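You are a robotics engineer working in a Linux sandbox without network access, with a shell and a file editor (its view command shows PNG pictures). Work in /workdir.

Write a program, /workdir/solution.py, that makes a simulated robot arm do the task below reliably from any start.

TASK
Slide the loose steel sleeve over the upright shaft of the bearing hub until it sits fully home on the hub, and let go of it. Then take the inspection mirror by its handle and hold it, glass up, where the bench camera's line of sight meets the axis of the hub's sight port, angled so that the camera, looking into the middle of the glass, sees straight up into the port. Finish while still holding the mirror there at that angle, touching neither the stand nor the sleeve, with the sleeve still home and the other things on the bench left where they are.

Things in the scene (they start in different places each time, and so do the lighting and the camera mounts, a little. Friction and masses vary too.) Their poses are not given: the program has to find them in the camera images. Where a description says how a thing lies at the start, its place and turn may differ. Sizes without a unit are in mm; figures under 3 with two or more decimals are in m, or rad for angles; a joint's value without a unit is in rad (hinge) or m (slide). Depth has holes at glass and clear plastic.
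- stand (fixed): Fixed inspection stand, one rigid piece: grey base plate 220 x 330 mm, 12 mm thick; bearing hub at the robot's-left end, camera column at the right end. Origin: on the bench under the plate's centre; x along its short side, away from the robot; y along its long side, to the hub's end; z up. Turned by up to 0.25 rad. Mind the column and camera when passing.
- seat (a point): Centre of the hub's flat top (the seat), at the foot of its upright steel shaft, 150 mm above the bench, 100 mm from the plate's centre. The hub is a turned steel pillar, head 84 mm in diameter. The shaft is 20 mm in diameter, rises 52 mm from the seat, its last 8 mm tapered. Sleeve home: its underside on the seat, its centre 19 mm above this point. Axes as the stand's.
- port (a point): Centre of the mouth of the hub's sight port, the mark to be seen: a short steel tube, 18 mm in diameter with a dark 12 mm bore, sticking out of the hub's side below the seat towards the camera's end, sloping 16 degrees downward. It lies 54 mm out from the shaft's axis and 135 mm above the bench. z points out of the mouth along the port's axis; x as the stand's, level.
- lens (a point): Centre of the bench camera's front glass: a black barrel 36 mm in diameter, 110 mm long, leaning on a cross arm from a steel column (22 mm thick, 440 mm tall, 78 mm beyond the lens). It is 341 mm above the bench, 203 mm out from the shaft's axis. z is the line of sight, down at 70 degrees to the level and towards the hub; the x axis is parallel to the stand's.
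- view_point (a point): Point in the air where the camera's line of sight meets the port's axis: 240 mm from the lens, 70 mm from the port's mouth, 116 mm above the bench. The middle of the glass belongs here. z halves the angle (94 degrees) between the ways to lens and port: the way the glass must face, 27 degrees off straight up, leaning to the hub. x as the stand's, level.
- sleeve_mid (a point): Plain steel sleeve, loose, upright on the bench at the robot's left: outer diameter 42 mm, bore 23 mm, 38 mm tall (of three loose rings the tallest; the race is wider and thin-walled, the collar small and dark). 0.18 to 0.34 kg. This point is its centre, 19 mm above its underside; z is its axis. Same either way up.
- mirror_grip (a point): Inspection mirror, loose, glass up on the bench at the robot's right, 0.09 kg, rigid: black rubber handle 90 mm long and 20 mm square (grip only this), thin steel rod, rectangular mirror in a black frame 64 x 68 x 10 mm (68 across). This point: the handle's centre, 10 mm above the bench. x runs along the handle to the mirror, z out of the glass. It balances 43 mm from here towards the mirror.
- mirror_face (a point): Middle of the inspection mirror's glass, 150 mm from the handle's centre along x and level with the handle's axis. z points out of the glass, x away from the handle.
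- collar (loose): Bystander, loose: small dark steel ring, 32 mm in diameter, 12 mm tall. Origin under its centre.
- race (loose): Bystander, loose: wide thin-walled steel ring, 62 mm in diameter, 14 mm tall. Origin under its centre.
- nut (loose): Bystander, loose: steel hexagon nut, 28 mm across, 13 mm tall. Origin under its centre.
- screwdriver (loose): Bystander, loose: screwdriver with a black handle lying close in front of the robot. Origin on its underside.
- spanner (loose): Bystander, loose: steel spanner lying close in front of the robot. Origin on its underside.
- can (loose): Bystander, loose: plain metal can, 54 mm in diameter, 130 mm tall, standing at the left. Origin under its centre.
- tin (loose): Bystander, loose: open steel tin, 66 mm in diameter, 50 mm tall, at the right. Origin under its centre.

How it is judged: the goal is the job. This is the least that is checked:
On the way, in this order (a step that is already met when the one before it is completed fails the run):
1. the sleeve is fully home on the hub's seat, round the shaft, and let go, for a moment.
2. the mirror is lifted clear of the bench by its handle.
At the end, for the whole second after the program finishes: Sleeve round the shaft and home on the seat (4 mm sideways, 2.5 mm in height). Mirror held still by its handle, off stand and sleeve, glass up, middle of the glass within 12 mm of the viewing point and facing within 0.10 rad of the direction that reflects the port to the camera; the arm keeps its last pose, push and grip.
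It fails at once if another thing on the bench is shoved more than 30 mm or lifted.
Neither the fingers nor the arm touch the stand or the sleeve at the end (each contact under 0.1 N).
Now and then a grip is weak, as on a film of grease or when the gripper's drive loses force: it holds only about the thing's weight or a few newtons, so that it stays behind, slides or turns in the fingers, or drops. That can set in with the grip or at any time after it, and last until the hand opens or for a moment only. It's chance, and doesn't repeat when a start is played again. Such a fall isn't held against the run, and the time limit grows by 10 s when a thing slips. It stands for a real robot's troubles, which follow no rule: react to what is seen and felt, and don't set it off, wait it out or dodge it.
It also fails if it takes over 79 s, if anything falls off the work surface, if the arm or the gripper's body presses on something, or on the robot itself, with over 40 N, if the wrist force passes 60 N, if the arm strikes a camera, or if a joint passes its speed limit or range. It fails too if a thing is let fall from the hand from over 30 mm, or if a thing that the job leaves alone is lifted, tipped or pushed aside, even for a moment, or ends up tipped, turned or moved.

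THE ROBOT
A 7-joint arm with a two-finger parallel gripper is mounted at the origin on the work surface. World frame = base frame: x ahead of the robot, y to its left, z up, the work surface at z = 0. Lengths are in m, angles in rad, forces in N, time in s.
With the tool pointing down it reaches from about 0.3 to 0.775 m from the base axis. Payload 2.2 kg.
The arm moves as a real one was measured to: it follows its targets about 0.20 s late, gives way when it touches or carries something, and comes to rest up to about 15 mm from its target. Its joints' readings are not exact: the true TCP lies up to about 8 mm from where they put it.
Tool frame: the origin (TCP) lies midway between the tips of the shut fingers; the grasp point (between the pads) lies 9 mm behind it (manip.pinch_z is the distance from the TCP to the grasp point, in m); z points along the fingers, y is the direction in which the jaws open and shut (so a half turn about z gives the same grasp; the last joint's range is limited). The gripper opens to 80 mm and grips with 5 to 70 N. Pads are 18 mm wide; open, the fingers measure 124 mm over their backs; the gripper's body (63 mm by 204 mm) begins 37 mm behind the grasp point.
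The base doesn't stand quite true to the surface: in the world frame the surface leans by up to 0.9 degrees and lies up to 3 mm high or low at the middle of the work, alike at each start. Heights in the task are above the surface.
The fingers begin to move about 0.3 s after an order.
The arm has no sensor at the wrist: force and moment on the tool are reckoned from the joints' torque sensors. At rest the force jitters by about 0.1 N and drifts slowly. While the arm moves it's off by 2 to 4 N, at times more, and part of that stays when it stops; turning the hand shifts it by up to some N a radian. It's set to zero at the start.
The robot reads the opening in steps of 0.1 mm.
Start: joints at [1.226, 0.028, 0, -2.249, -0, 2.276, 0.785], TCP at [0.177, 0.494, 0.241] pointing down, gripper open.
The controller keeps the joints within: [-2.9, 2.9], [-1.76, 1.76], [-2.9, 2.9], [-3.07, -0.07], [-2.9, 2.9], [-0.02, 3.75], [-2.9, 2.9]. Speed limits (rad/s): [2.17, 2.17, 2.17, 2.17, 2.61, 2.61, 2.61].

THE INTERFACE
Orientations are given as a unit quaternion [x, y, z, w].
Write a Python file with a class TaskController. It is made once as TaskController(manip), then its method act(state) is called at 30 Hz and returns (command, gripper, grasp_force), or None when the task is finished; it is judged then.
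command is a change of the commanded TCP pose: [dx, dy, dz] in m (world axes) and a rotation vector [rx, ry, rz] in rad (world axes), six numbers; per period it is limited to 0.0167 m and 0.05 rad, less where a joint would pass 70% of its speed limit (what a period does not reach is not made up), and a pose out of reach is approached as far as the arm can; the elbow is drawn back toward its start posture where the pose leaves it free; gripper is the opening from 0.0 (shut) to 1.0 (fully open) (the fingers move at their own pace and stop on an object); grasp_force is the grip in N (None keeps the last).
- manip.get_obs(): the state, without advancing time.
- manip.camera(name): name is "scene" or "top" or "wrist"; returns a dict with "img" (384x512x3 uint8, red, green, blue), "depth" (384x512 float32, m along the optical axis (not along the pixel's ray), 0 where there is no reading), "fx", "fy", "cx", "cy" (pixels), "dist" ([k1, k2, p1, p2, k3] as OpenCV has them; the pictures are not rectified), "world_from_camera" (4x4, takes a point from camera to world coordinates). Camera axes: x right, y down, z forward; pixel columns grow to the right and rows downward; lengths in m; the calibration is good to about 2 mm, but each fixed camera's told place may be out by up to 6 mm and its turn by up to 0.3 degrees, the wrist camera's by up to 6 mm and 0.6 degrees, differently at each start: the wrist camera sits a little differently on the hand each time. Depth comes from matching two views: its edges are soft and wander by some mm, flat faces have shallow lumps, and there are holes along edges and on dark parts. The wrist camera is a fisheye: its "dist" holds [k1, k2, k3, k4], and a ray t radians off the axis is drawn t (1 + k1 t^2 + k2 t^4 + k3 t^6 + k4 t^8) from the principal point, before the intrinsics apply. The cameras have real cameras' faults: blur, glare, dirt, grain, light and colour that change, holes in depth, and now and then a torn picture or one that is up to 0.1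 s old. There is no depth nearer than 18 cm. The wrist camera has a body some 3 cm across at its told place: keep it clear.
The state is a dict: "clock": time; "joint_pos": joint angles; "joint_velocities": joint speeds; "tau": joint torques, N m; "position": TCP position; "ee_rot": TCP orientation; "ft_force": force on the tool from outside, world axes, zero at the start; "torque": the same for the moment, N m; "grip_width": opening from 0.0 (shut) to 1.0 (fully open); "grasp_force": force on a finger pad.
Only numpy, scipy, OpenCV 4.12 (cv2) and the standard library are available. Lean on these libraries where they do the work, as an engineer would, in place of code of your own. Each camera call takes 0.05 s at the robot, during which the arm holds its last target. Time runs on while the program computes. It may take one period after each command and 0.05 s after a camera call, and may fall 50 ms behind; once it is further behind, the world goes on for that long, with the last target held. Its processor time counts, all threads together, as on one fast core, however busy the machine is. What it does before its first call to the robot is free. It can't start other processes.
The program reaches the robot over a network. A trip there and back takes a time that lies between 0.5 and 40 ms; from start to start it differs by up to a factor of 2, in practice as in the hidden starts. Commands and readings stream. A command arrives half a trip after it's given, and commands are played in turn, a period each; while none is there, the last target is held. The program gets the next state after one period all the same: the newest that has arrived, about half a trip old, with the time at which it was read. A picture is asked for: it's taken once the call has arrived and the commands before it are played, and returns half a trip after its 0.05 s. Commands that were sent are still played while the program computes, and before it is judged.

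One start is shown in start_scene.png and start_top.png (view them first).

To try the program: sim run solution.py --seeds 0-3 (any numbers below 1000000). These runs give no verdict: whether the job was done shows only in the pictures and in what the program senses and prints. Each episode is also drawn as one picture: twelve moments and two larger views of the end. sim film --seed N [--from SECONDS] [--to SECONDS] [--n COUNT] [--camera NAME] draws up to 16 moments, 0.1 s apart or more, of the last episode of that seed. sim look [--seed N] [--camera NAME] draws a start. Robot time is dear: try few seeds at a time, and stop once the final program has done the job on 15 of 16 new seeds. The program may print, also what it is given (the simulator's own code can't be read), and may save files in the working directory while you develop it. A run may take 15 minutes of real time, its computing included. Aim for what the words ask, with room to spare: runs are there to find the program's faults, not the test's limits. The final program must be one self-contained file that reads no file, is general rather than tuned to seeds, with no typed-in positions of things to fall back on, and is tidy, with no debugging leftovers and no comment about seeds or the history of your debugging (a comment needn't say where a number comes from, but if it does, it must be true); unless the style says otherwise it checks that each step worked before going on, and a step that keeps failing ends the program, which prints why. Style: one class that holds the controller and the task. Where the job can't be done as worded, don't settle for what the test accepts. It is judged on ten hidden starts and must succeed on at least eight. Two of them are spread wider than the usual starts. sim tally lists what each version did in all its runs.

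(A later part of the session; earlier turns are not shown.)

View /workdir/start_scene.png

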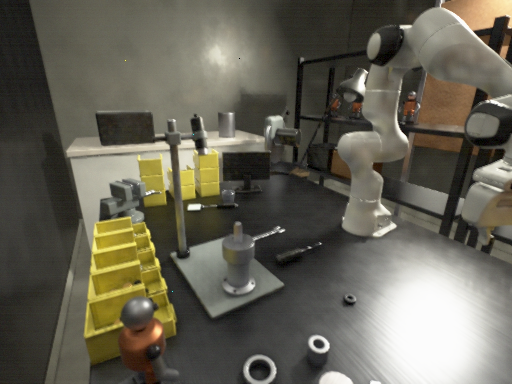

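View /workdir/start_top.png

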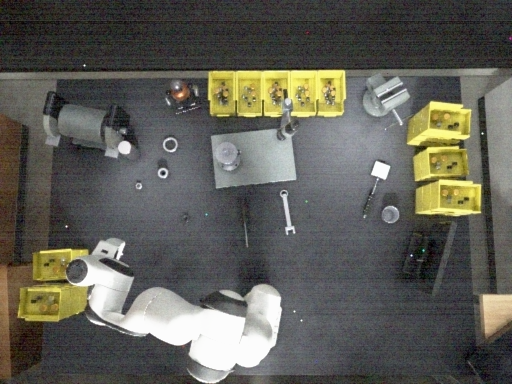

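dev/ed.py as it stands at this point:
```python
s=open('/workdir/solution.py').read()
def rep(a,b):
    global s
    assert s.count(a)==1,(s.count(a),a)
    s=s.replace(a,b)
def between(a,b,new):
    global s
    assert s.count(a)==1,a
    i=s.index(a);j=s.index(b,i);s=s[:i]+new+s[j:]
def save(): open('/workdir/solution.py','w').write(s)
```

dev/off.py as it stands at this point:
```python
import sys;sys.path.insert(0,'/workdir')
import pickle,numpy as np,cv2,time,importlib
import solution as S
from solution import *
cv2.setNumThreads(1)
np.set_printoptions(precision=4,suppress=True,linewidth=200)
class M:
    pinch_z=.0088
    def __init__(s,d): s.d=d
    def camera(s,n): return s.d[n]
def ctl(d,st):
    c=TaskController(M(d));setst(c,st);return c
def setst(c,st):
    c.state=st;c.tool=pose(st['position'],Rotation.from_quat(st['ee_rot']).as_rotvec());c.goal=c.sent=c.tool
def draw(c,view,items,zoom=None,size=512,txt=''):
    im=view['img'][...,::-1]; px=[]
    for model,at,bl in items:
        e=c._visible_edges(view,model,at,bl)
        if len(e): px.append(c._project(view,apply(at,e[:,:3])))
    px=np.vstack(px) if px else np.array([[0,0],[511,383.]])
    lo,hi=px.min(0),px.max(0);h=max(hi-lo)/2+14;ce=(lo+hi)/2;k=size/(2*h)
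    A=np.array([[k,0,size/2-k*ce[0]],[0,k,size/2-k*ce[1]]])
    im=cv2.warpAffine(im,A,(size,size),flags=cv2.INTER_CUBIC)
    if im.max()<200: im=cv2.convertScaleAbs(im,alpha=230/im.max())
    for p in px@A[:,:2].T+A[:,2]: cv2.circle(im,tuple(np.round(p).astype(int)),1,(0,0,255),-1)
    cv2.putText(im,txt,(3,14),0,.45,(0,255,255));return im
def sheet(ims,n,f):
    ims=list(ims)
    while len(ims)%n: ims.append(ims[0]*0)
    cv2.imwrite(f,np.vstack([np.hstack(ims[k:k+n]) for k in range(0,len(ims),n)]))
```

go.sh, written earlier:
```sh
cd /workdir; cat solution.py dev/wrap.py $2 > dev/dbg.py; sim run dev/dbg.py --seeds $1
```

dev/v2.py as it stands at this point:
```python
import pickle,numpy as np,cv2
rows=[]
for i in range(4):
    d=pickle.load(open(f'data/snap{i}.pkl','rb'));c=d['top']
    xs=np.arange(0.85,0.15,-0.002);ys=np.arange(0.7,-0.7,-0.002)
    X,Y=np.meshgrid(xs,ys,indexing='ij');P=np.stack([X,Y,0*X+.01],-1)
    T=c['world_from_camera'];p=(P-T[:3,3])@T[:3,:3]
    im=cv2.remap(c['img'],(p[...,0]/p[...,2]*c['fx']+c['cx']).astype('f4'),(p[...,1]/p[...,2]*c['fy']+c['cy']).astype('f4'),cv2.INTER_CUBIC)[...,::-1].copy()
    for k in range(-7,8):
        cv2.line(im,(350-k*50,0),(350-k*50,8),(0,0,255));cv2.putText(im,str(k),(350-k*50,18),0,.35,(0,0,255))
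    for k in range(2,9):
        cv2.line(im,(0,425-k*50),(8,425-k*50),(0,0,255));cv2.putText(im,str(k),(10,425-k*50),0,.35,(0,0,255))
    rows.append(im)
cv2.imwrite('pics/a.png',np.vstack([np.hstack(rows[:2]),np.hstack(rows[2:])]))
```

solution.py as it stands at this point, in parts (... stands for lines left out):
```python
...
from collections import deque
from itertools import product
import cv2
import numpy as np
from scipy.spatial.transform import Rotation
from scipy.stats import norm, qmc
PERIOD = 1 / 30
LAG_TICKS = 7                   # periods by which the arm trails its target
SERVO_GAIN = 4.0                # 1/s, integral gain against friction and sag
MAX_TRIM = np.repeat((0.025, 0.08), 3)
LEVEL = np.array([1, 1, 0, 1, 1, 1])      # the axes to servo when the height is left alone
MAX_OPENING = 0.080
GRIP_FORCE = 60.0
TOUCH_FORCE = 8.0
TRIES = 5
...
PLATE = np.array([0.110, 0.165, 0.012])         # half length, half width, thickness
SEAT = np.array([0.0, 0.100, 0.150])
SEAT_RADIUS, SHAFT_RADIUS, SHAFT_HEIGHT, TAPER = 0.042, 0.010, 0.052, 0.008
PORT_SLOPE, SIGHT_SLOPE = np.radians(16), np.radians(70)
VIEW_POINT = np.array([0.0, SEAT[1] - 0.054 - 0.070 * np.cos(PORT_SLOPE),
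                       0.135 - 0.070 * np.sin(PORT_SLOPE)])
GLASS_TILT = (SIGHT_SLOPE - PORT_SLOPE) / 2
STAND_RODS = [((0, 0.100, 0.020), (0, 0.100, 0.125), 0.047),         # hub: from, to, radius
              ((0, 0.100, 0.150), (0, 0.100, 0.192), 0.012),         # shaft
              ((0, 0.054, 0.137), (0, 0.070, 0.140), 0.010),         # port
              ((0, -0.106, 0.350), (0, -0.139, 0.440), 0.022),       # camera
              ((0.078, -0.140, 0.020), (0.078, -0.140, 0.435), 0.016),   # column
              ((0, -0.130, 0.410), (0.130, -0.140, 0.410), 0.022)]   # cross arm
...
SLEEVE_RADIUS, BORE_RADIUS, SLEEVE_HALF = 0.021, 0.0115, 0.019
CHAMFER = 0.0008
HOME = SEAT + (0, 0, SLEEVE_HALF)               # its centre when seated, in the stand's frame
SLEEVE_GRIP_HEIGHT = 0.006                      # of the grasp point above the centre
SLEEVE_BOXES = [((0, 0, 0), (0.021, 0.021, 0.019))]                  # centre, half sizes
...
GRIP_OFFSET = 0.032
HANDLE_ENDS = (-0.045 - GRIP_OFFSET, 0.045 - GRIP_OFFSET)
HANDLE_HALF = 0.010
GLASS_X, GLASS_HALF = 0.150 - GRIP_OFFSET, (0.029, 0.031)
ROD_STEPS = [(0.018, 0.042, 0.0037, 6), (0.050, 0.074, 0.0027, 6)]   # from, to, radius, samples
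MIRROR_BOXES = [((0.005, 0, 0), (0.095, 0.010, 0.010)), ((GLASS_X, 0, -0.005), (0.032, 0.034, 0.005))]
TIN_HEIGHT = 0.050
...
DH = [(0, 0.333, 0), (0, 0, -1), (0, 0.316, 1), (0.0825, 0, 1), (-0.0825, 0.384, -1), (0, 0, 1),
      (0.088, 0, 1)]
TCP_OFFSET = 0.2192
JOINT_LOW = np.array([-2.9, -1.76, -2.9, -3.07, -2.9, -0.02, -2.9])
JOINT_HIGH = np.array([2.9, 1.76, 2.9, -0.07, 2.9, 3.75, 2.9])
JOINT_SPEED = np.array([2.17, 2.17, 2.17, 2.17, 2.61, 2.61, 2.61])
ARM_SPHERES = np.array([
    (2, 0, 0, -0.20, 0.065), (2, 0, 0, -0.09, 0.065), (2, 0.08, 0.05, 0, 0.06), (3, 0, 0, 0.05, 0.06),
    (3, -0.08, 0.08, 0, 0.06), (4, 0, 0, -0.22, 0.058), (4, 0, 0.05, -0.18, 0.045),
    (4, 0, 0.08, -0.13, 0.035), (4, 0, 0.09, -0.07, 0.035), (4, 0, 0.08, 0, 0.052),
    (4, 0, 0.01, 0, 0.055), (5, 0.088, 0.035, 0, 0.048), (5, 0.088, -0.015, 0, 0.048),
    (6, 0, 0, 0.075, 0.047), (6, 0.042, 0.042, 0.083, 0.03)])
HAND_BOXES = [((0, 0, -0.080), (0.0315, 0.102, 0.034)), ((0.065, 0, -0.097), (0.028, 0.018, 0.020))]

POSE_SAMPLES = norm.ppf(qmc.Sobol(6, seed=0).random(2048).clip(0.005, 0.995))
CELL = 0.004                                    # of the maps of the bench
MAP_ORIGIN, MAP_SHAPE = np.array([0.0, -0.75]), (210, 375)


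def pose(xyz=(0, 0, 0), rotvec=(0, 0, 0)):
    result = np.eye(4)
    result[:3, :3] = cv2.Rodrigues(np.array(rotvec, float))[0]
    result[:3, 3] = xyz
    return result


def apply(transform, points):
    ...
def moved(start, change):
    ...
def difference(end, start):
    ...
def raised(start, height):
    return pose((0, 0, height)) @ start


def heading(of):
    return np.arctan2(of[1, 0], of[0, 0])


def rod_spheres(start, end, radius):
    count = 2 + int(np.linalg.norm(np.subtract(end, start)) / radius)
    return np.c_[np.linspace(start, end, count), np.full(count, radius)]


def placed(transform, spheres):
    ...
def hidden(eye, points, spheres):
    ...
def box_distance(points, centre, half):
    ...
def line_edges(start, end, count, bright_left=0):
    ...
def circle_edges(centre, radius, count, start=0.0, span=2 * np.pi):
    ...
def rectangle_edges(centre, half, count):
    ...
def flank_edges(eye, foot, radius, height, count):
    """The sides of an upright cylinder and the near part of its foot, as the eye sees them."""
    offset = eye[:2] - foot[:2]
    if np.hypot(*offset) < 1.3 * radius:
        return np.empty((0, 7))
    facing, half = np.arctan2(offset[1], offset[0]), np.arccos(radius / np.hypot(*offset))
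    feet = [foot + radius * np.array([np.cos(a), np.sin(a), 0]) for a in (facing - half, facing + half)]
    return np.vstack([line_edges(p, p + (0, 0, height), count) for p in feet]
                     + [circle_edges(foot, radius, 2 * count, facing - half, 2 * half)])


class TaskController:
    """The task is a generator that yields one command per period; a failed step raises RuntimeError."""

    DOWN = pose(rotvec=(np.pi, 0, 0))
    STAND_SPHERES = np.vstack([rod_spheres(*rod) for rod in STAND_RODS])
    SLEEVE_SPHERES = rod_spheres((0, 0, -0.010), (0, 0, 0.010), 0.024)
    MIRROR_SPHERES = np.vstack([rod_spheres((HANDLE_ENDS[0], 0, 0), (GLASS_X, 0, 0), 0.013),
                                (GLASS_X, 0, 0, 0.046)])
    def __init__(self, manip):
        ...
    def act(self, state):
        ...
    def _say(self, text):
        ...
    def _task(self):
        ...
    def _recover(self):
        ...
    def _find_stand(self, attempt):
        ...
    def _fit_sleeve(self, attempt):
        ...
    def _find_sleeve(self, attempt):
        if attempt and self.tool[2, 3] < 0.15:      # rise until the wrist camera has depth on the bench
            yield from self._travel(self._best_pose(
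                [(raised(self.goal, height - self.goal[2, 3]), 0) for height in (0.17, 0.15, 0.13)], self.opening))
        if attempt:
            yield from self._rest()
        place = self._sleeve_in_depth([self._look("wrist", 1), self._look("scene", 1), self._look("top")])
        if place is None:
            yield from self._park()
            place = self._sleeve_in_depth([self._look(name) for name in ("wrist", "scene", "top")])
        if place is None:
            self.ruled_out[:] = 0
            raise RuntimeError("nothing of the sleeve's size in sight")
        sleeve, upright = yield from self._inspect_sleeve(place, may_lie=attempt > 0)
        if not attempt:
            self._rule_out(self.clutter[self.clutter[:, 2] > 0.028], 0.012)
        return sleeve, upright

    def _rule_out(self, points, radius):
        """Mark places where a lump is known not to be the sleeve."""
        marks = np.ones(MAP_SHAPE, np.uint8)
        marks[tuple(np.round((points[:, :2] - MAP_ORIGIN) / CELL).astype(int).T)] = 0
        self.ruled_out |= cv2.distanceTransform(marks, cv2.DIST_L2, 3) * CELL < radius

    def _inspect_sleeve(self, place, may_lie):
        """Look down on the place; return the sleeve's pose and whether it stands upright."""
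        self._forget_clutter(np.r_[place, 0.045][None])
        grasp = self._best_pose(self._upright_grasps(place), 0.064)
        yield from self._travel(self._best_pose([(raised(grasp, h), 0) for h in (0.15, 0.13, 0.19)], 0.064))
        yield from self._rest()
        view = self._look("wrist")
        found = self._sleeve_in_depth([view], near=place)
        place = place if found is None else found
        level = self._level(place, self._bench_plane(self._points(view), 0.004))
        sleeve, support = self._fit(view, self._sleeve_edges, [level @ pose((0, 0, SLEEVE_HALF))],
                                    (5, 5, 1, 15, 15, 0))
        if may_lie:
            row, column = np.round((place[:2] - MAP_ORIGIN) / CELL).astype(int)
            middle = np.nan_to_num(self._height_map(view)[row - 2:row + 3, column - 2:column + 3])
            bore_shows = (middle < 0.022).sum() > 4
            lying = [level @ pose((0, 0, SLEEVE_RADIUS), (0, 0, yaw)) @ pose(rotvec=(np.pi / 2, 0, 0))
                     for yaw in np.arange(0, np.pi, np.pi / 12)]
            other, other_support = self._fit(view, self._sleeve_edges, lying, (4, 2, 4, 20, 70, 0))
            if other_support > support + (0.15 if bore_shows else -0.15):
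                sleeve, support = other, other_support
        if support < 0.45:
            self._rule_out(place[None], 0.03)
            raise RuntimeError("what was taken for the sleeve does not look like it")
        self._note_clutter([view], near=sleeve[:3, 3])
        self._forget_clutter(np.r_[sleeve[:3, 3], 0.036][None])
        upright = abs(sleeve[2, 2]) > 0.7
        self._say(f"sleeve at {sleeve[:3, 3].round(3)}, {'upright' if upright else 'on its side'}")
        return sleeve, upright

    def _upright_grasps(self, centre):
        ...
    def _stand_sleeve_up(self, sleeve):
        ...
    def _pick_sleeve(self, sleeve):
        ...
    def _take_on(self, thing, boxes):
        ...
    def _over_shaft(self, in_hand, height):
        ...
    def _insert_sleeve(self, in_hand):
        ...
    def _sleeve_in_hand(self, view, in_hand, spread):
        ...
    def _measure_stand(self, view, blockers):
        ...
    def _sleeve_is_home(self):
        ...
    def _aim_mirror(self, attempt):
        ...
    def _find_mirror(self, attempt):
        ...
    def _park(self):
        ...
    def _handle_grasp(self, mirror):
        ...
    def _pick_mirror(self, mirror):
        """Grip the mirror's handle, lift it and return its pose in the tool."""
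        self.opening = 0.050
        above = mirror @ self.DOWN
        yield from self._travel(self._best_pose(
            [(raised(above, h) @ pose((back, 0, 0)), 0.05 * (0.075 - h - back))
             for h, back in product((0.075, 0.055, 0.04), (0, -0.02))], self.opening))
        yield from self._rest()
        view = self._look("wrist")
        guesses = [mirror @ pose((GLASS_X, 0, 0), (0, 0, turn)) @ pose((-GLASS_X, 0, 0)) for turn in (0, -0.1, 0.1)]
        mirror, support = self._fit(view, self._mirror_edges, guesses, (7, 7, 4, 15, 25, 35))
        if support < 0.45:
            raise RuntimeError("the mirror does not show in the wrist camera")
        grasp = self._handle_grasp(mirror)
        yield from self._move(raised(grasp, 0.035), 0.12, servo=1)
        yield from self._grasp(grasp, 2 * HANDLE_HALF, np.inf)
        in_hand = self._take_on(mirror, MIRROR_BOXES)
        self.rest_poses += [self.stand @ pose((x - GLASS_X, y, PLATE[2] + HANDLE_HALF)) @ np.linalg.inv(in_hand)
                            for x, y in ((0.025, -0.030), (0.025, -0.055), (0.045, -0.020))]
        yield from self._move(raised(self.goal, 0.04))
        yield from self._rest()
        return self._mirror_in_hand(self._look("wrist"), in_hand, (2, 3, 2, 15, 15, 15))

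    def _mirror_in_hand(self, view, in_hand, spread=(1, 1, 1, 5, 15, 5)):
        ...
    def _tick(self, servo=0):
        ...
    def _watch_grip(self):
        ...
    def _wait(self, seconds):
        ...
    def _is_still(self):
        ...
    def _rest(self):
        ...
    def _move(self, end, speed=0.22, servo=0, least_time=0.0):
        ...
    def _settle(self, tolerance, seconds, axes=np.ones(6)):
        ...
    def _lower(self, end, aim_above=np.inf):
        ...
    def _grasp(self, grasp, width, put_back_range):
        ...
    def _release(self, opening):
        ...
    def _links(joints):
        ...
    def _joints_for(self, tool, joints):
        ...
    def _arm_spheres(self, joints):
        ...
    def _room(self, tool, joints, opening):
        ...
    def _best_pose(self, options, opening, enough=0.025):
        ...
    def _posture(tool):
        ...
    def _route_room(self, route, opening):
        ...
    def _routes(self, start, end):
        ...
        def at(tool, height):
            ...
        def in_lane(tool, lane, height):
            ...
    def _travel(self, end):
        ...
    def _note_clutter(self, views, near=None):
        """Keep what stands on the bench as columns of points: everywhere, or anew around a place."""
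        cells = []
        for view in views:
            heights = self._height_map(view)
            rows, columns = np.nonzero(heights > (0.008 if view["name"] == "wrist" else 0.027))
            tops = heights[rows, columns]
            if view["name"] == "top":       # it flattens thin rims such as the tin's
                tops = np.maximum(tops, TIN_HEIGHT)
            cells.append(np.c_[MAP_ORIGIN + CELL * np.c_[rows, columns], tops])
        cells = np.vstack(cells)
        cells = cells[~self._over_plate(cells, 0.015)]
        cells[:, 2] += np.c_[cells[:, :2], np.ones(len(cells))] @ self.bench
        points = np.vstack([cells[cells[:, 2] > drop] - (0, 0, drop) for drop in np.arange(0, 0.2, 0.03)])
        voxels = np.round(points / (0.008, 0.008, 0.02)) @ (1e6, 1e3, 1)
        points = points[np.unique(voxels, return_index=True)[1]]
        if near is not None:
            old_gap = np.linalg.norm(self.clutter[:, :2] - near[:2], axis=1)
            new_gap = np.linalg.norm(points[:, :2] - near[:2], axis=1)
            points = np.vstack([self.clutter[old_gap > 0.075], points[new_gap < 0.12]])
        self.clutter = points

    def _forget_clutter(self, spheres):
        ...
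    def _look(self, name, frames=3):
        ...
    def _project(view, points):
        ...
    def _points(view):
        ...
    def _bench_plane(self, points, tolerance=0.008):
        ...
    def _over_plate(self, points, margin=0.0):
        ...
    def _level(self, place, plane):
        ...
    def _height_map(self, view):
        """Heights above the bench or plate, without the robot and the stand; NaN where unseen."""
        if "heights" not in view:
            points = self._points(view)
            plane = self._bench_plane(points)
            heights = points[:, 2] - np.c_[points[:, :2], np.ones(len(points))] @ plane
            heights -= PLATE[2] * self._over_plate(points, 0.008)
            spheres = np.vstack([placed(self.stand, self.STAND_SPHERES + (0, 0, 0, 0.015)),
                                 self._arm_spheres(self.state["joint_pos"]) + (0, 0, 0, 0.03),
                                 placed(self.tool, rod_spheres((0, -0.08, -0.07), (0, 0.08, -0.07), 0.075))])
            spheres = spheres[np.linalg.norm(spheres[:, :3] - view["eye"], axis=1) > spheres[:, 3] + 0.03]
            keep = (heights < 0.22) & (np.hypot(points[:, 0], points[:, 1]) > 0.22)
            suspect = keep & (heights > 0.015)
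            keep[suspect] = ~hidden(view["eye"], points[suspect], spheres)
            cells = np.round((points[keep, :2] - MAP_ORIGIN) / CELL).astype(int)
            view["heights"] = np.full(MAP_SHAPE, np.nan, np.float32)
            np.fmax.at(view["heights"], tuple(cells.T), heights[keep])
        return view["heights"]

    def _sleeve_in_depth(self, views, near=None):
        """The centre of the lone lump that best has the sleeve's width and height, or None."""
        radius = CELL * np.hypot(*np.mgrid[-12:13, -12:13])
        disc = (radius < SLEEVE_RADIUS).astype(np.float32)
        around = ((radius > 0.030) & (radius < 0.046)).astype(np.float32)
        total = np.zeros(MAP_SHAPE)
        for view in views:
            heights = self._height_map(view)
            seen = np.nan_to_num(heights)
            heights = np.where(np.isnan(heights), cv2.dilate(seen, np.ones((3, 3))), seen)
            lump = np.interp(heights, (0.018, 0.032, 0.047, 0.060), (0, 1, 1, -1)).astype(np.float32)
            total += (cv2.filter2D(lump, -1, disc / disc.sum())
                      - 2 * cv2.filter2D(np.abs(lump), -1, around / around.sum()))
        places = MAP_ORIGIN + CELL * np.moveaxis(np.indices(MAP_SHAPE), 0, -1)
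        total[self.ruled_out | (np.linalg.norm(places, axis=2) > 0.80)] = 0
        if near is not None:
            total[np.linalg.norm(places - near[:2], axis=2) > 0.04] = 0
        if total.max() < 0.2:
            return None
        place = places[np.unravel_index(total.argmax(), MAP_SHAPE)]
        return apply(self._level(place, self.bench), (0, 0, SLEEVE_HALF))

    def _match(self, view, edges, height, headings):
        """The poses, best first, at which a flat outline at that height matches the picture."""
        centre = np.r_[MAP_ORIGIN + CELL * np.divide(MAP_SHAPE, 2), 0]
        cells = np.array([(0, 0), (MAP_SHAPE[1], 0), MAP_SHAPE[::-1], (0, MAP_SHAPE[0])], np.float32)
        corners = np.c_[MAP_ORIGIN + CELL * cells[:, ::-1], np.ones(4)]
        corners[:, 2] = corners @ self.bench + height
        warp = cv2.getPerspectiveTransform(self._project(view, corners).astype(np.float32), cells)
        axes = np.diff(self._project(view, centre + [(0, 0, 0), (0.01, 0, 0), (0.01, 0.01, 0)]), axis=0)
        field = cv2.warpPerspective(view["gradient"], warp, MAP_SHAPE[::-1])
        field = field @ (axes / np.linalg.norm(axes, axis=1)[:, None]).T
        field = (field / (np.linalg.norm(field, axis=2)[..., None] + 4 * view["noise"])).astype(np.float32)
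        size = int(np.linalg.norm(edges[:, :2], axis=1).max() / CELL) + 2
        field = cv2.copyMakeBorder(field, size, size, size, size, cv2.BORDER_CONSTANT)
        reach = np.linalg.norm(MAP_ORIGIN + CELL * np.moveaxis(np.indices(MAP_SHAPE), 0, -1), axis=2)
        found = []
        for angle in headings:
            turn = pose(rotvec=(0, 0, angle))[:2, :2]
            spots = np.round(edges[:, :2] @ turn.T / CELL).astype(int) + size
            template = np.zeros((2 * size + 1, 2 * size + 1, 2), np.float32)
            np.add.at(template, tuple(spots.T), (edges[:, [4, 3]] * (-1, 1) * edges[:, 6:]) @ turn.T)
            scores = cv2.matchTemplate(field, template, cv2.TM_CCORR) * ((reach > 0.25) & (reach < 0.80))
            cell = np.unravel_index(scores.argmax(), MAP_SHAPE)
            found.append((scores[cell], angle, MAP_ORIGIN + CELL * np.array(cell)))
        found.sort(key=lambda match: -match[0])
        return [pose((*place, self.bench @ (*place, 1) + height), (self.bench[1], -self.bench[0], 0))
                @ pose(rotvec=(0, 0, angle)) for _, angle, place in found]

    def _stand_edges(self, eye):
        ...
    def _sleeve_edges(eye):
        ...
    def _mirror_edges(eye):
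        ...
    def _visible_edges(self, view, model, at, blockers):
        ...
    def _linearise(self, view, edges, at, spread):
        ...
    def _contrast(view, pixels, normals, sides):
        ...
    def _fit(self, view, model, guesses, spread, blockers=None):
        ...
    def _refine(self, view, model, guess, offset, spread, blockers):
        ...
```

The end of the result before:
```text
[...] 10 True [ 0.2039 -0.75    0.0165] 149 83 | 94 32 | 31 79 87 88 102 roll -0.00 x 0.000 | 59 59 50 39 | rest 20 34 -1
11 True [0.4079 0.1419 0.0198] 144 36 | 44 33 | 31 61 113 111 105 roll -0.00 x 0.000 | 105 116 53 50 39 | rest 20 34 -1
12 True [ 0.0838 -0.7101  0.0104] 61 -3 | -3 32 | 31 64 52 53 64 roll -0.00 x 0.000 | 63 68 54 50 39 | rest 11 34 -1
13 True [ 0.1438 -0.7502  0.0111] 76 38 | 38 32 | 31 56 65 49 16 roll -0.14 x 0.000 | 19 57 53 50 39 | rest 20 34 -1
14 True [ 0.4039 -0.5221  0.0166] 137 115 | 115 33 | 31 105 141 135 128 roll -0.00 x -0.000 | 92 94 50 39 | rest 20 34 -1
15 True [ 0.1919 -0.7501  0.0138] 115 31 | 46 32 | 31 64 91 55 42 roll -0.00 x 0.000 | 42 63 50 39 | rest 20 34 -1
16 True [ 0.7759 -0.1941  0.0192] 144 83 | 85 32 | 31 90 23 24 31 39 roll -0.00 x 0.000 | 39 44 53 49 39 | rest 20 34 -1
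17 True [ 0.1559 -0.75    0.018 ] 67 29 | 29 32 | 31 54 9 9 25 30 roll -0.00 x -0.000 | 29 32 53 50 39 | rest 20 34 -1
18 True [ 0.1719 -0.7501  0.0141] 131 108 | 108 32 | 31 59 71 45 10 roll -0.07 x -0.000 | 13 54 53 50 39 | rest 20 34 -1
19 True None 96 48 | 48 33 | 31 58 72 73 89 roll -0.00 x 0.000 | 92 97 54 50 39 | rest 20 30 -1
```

```bash
cd /workdir/dev; python3 - <<'E'
from ed import *
rep('''            old_gap = np.linalg.norm(self.clutter[:, :2] - near[:2], axis=1)
            new_gap = np.linalg.norm(points[:, :2] - near[:2], axis=1)
            points = np.vstack([self.clutter[old_gap > 0.075], points[new_gap < 0.12]])
''','''            heights = self._height_map(views[0])
            bare = np.isfinite(heights) & (cv2.dilate(np.nan_to_num(heights), np.ones((3, 3))) < 0.02)
            old = self.clutter[~bare[map_cells(self.clutter)]]
            points = np.vstack([old, points[np.linalg.norm(points[:, :2] - near[:2], axis=1) < 0.18]])
''')
rep('''        """Keep what stands on the bench as columns of points: everywhere, or anew around a place."""''','''        """Keep what stands on the bench as columns of points: afresh, or corrected near a place."""''')
rep('''def rod_spheres(''','''def map_cells(points):
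    return tuple(np.round((points[..., :2] - MAP_ORIGIN) / CELL).astype(int).T)


def rod_spheres(''')
rep("marks[tuple(np.round((points[:, :2] - MAP_ORIGIN) / CELL).astype(int).T)] = 0","marks[map_cells(points)] = 0")
rep("row, column = np.round((place[:2] - MAP_ORIGIN) / CELL).astype(int)","row, column = map_cells(place)")
rep('''            cells = np.round((points[keep, :2] - MAP_ORIGIN) / CELL).astype(int)
''','')
rep("tuple(cells.T), heights[keep])","map_cells(points[keep]), heights[keep])")
rep("(210, 375)\n","(210, 375)\nMAP_PLACES = MAP_ORIGIN + CELL * np.moveaxis(np.indices(MAP_SHAPE), 0, -1)\nIN_REACH = np.abs(np.linalg.norm(MAP_PLACES, axis=2) - 0.52) < 0.28\n")
between('''        places = MAP_ORIGIN + CELL * np.moveaxis''',"        return apply(self._level(place, self.bench), (0, 0, SLEEVE_HALF))",'''        total[self.ruled_out | ~IN_REACH] = 0
        if near is not None:
            total[np.linalg.norm(MAP_PLACES - near[:2], axis=2) > 0.04] = 0
        self.last_total = total.max()
        if total.max() < 0.2:
            return None
        place = MAP_PLACES[np.unravel_index(total.argmax(), MAP_SHAPE)]
''')
rep('''        reach = np.linalg.norm(MAP_ORIGIN + CELL * np.moveaxis(np.indices(MAP_SHAPE), 0, -1), axis=2)
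''','')
rep("((reach > 0.25) & (reach < 0.80))","IN_REACH")
rep("angle, MAP_ORIGIN + CELL * np.array(cell)))","angle, MAP_PLACES[cell]))")
rep("((0.025, -0.030), (0.025, -0.055), (0.045, -0.020))","((0.025, -0.050), (0.025, -0.030), (0.025, -0.070))")
rep('''            [(raised(above, h) @ pose((back, 0, 0)), 0.05 * (0.075 - h - back))
             for h, back in product((0.075, 0.055, 0.04), (0, -0.02))], self.opening))''','''            [(raised(above, h) @ pose((-back, aside, 0)), 0.05 * (0.075 - h + back) + 0.1 * abs(aside))
             for h, back, aside in product((0.075, 0.055, 0.04), (0, 0.02), (0, -0.03, 0.03))], self.opening))''')
save()
E
cd ..; cat > dev/t5.py <<'E'
from off import *
for i in range(20):
    d=pickle.load(open(f'data/snap{i}.pkl','rb'));c=ctl(d,d['st']);c._say=lambda t:None;list(c._find_stand(0))
    views=[c._look(n,1) for n in('wrist','scene','top')];p=c._sleeve_in_depth(views);o=[c.last_total]
    for v in views: c._sleeve_in_depth([v],near=p);o.append(c.last_total)
    c._rule_out(p[None],.04);q=c._sleeve_in_depth(views);o.append(c.last_total)
    c._rule_out(c.clutter[c.clutter[:,2]>.028],.012);q=c._sleeve_in_depth(views);o.append(c.last_total)
    print(i,np.round(o,2),q)
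E
OMP_NUM_THREADS=1 python3 dev/t5.py
```

```text
0 [1.97 0.63 0.91 0.65 0.48 0.34] [ 0.1679 -0.7501  0.0134]
1 [1.55 0.   0.93 0.67 0.47 0.25] [0.3759 0.178  0.019 ]
2 [1.94 0.83 0.86 0.56 0.6  0.22] [ 0.3919 -0.5222  0.014 ]
3 [1.91 0.84 0.93 0.45 0.49 0.26] [0.3559 0.0899 0.0194]
4 [1.79 0.83 0.92 0.57 0.44 0.21] [0.4438 0.054  0.0195]
5 [1.6  0.78 0.95 0.52 0.65 0.19] None
6 [1.84 0.92 0.94 0.65 0.55 0.29] [0.3918 0.0419 0.0193]
7 [1.24 0.   0.87 0.37 0.5  0.28] [0.4239 0.2259 0.0204]
8 [1.22 0.   0.91 0.34 0.46 0.27] [ 0.3359 -0.5142  0.0143]
9 [1.29 0.   0.93 0.36 0.53 0.3 ] [ 0.0639 -0.6941  0.0147]
10 [1.19 0.   0.92 0.61 0.45 0.37] [ 0.2039 -0.75    0.0165]
11 [1.1  0.   0.89 0.3  0.43 0.29] [0.4079 0.1419 0.0198]
12 [1.63 0.88 0.87 0.44 0.46 0.23] [ 0.0838 -0.7101  0.0104]
13 [1.4  0.   0.96 0.57 0.61 0.32] [ 0.1438 -0.7502  0.0111]
14 [2.09 0.9  0.91 0.61 0.48 0.31] [ 0.4039 -0.5221  0.0166]
15 [1.31 0.   0.95 0.38 0.44 0.3 ] [ 0.1919 -0.7501  0.0138]
16 [1.22 0.   0.93 0.37 0.58 0.26] [ 0.7759 -0.1941  0.0192]
17 [1.11 0.   0.85 0.29 0.45 0.43] [ 0.1559 -0.75    0.018 ]
18 [1.23 0.   0.9  0.38 0.56 0.39] [ 0.1719 -0.7501  0.0141]
19 [1.17 0.   0.86 0.34 0.38 0.18] None
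```

```bash
cd /workdir/dev; python3 - <<'E'
from ed import *
between("            spheres = np.vstack([placed(self.stand, self.STAND_SPHERES + ","            keep = (heights < 0.22)",'''            spheres = placed(self.stand, self.STAND_SPHERES + (0, 0, 0, 0.012))
            if view["name"] != "wrist":
                spheres = np.vstack([spheres, self._arm_spheres(self.state["joint_pos"]) + (0, 0, 0, 0.03),
                                     placed(self.tool, self.HAND_SPHERES)])
''')
rep("    SLEEVE_SPHERES = ","    HAND_SPHERES = rod_spheres((0, -0.08, -0.07), (0, 0.08, -0.07), 0.075)\n    SLEEVE_SPHERES = ")
rep("def _sleeve_in_depth(self, views, near=None):","def _sleeve_in_depth(self, views, least_score, near=None):")
rep("if total.max() < 0.2:","if total.max() < least_score:")
rep('self._look("scene", 1), self._look("top")])','self._look("scene", 1), self._look("top")], 0.5)')
rep('("wrist", "scene", "top")])','("wrist", "scene", "top")], 0.25)')
rep("self._sleeve_in_depth([view], near=place)","self._sleeve_in_depth([view], 0.4, near=place)")
rep('''        if support < 0.45:
            self._rule_out''','''        if support < (0.65 if found is None else 0.4):
            self._rule_out''')
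save()
E
cd ..; sed -i 's/_sleeve_in_depth(views)/_sleeve_in_depth(views,.1)/g; s/\[v\],near/[v],.1,near/' dev/t5.py; OMP_NUM_THREADS=1 python3 dev/t5.py | cut -c1-40; sed -i '/self.last_total/d' solution.py; mkdir -p data/old; mv data/run* data/old; bash dev/go.sh 8-15 | grep -v drawn
```

```text
0 [2.26 0.91 0.91 0.65 0.48 0.4 ] [0.395
1 [1.75 0.68 0.93 0.67 0.47 0.35] [0.375
2 [2.06 0.89 0.86 0.56 0.6  0.4 ] [0.339
3 [1.91 0.84 0.93 0.45 0.49 0.26] [0.355
4 [1.91 0.87 0.92 0.57 0.44 0.21] [0.443
5 [1.77 0.86 0.95 0.52 0.72 0.19] [0.411
6 [1.84 0.92 0.94 0.65 0.55 0.29] [0.391
7 [1.51 0.88 0.87 0.37 0.46 0.39] [0.415
8 [1.88 0.89 0.91 0.34 0.45 0.31] [0.463
9 [1.29 0.   0.93 0.36 0.53 0.3 ] [ 0.06
10 [1.42 0.74 0.92 0.61 0.45 0.37] [ 0.2
11 [1.64 0.86 0.89 0.3  0.53 0.41] [0.40
12 [1.63 0.88 0.87 0.44 0.46 0.23] [ 0.0
13 [1.89 0.85 0.96 0.57 0.66 0.32] [ 0.1
14 [2.09 0.9  0.91 0.61 0.48 0.31] [ 0.4
15 [1.59 0.84 0.95 0.38 0.43 0.3 ] [ 0.1
16 [1.71 0.88 0.93 0.37 0.58 0.3 ] [ 0.7
17 [1.58 0.78 0.85 0.29 0.45 0.43] [ 0.1
18 [1.26 0.04 0.9  0.38 0.56 0.39] [ 0.1
19 [1.96 0.86 0.86 0.34 0.38 0.22] [ 0.6
seed 8: ran (33.73 s, 1.25 s of it while the program computed)
  peaks (forces smoothed over 0.04 s; joint_speed as a share of its limit): {'wrist_N': 12.73, 'joint_speed': 0.4}
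  printed:
      0.0 s  stand at [ 0.541 -0.051], turned 0.14
      3.7 s  sleeve at [0.518 0.263 0.023], upright
     14.5 s  sleeve lowered to [ 0.2  0.9 -0.6] mm from home
     16.5 s  sleeve seen [ 0.9 -0.5 -0.4] mm from home, edge support 0.82
     16.5 s  mirror at [ 0.45  -0.346], turned -1.18
     29.3 s  glass 34.5 mm and 0.020 rad from the viewing pose
     31.1 s  glass 1.4 mm and 0.003 rad from the viewing pose
     32.1 s  glass 1.7 mm and 0.007 rad from the viewing pose
     32.1 s  done
    /workdir/data/run_226157_86.pkl
seed 9: ran (34.22 s, 1.18 s of it while the program computed)
  peaks (forces smoothed over 0.04 s; joint_speed as a share of its limit): {'wrist_N': 12.27, 'joint_speed': 0.4}
  printed:
      0.0 s  stand at [ 0.526 -0.099], turned 0.13
      3.9 s  sleeve at [0.538 0.306 0.024], upright
     15.1 s  sleeve lowered to [-0.6  0.9  0.2] mm from home
     17.0 s  sleeve seen [ 0.8 -0.2 -1.5] mm from home, edge support 0.73
     17.0 s  mirror at [ 0.403 -0.289], turned -1.27
     29.6 s  glass 38.4 mm and 0.040 rad from the viewing pose
     31.6 s  glass 1.2 mm and 0.001 rad from the viewing pose
     32.6 s  glass 1.2 mm and 0.001 rad from the viewing pose
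     32.6 s  done
    /workdir/data/run_226158_82.pkl
seed 10: ran (32.07 s, 1.18 s of it while the program computed)
  peaks (forces smoothed over 0.04 s; joint_speed as a share of its limit): {'wrist_N': 9.64, 'joint_speed': 0.54}
  printed:
      0.0 s  stand at [ 0.64 -0.03], turned -0.18
      3.3 s  sleeve at [0.453 0.33  0.018], upright
     13.3 s  sleeve lowered to [-0.1 -0.3  0.3] mm from home
     15.3 s  sleeve seen [ 1.2 -0.6  0.7] mm from home, edge support 0.75
     15.3 s  mirror at [ 0.406 -0.254], turned -0.32
     26.4 s  glass 38.2 mm and 0.022 rad from the viewing pose
     29.5 s  glass 2.1 mm and 0.017 rad from the viewing pose
     30.4 s  glass 2.9 mm and 0.019 rad from the viewing pose
     30.4 s  done
    /workdir/data/run_226158_83.pkl
seed 11: ran (33.33 s, 1.22 s of it while the program computed)
  peaks (forces smoothed over 0.04 s; joint_speed as a share of its limit): {'wrist_N': 9.1, 'joint_speed': 0.46}
  printed:
      0.0 s  stand at [0.569 0.047], turned -0.23
      3.0 s  sleeve at [0.323 0.282 0.019], upright
     13.3 s  sleeve lowered to [ 0.2  1.1 -0.3] mm from home
     15.2 s  sleeve seen [ 1.1  0.1 -0.4] mm from home, edge support 0.81
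     15.2 s  mirror at [ 0.407 -0.253], turned -0.54
     27.7 s  glass 37.9 mm and 0.019 rad from the viewing pose
     30.7 s  glass 0.8 mm and 0.017 rad from the viewing pose
     31.7 s  glass 0.7 mm and 0.024 rad from the viewing pose
     31.7 s  done
    /workdir/data/run_226159_84.pkl
seed 12: ran (35.38 s, 1.22 s of it while the program computed)
  peaks (forces smoothed over 0.04 s; joint_speed as a share of its limit): {'wrist_N': 9.92, 'joint_speed': 0.46}
  printed:
      0.0 s  stand at [0.501 0.038], turned -0.16
      3.4 s  sleeve at [0.48  0.319 0.025], upright
     14.1 s  sleeve lowered to [-0.2  0.3 -0.3] mm from home
     16.0 s  sleeve seen [ 1.2  0.6 -1.4] mm from home, edge support 0.83
     16.0 s  mirror at [ 0.468 -0.38 ], turned -0.38
     29.6 s  glass 38.7 mm and 0.014 rad from the viewing pose
     32.8 s  glass 2.4 mm and 0.011 rad from the viewing pose
     33.7 s  glass 2.8 mm and 0.012 rad from the viewing pose
     33.7 s  done
    /workdir/data/run_226218_14.pkl
seed 13: ran (35.77 s, 1.37 s of it while the program computed)
  peaks (forces smoothed over 0.04 s; joint_speed as a share of its limit): {'wrist_N': 8.95, 'joint_speed': 0.42}
  printed:
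      0.0 s  stand at [0.573 0.118], turned -0.12
      3.5 s  sleeve at [0.543 0.473 0.028], upright
     15.5 s  sleeve lowered to [-1.1  0.9 -0.9] mm from home
     17.4 s  sleeve seen [ 1.   0.  -0.6] mm from home, edge support 0.81
     17.4 s  mirror at [ 0.519 -0.173], turned -0.65
     30.1 s  glass 38.2 mm and 0.016 rad from the viewing pose
     33.2 s  glass 2.4 mm and 0.019 rad from the viewing pose
     34.1 s  glass 2.7 mm and 0.025 rad from the viewing pose
     34.1 s  done
    /workdir/data/run_226218_17.pkl
seed 14: ran (34.18 s, 1.17 s of it while the program computed)
  peaks (forces smoothed over 0.04 s; joint_speed as a share of its limit): {'wrist_N': 6.87, 'joint_speed': 0.4}
  printed:
      0.0 s  stand at [ 0.605 -0.032], turned 0.18
      3.0 s  sleeve at [0.442 0.415 0.023], upright
     14.9 s  sleeve lowered to [-0.6  1.  -0. ] mm from home
     16.9 s  sleeve seen [ 0.8  0.8 -1.1] mm from home, edge support 0.85
     16.9 s  mirror at [ 0.412 -0.241], turned -0.90
     28.5 s  glass 37.7 mm and 0.022 rad from the viewing pose
     31.6 s  glass 2.2 mm and 0.011 rad from the viewing pose
     32.5 s  glass 2.9 mm and 0.010 rad from the viewing pose
     32.5 s  done
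    /workdir/data/run_226215_20.pkl
seed 15: ran (32.28 s, 1.23 s of it while the program computed)
  peaks (forces smoothed over 0.04 s; joint_speed as a share of its limit): {'wrist_N': 10.01, 'joint_speed': 0.56}
  printed:
      0.0 s  stand at [ 0.598 -0.064], turned -0.23
      4.1 s  sleeve at [0.561 0.282 0.026], upright
     13.2 s  sleeve lowered to [-0.   0.3  0.6] mm from home
     15.1 s  sleeve seen [ 1.  -0.3 -0.7] mm from home, edge support 0.80
     15.1 s  mirror at [ 0.382 -0.314], turned -0.16
     26.6 s  glass 40.8 mm and 0.017 rad from the viewing pose
     29.7 s  glass 1.3 mm and 0.016 rad from the viewing pose
     30.6 s  glass 1.2 mm and 0.021 rad from the viewing pose
     30.6 s  done
    /workdir/data/run_226215_23.pkl
8 run
```

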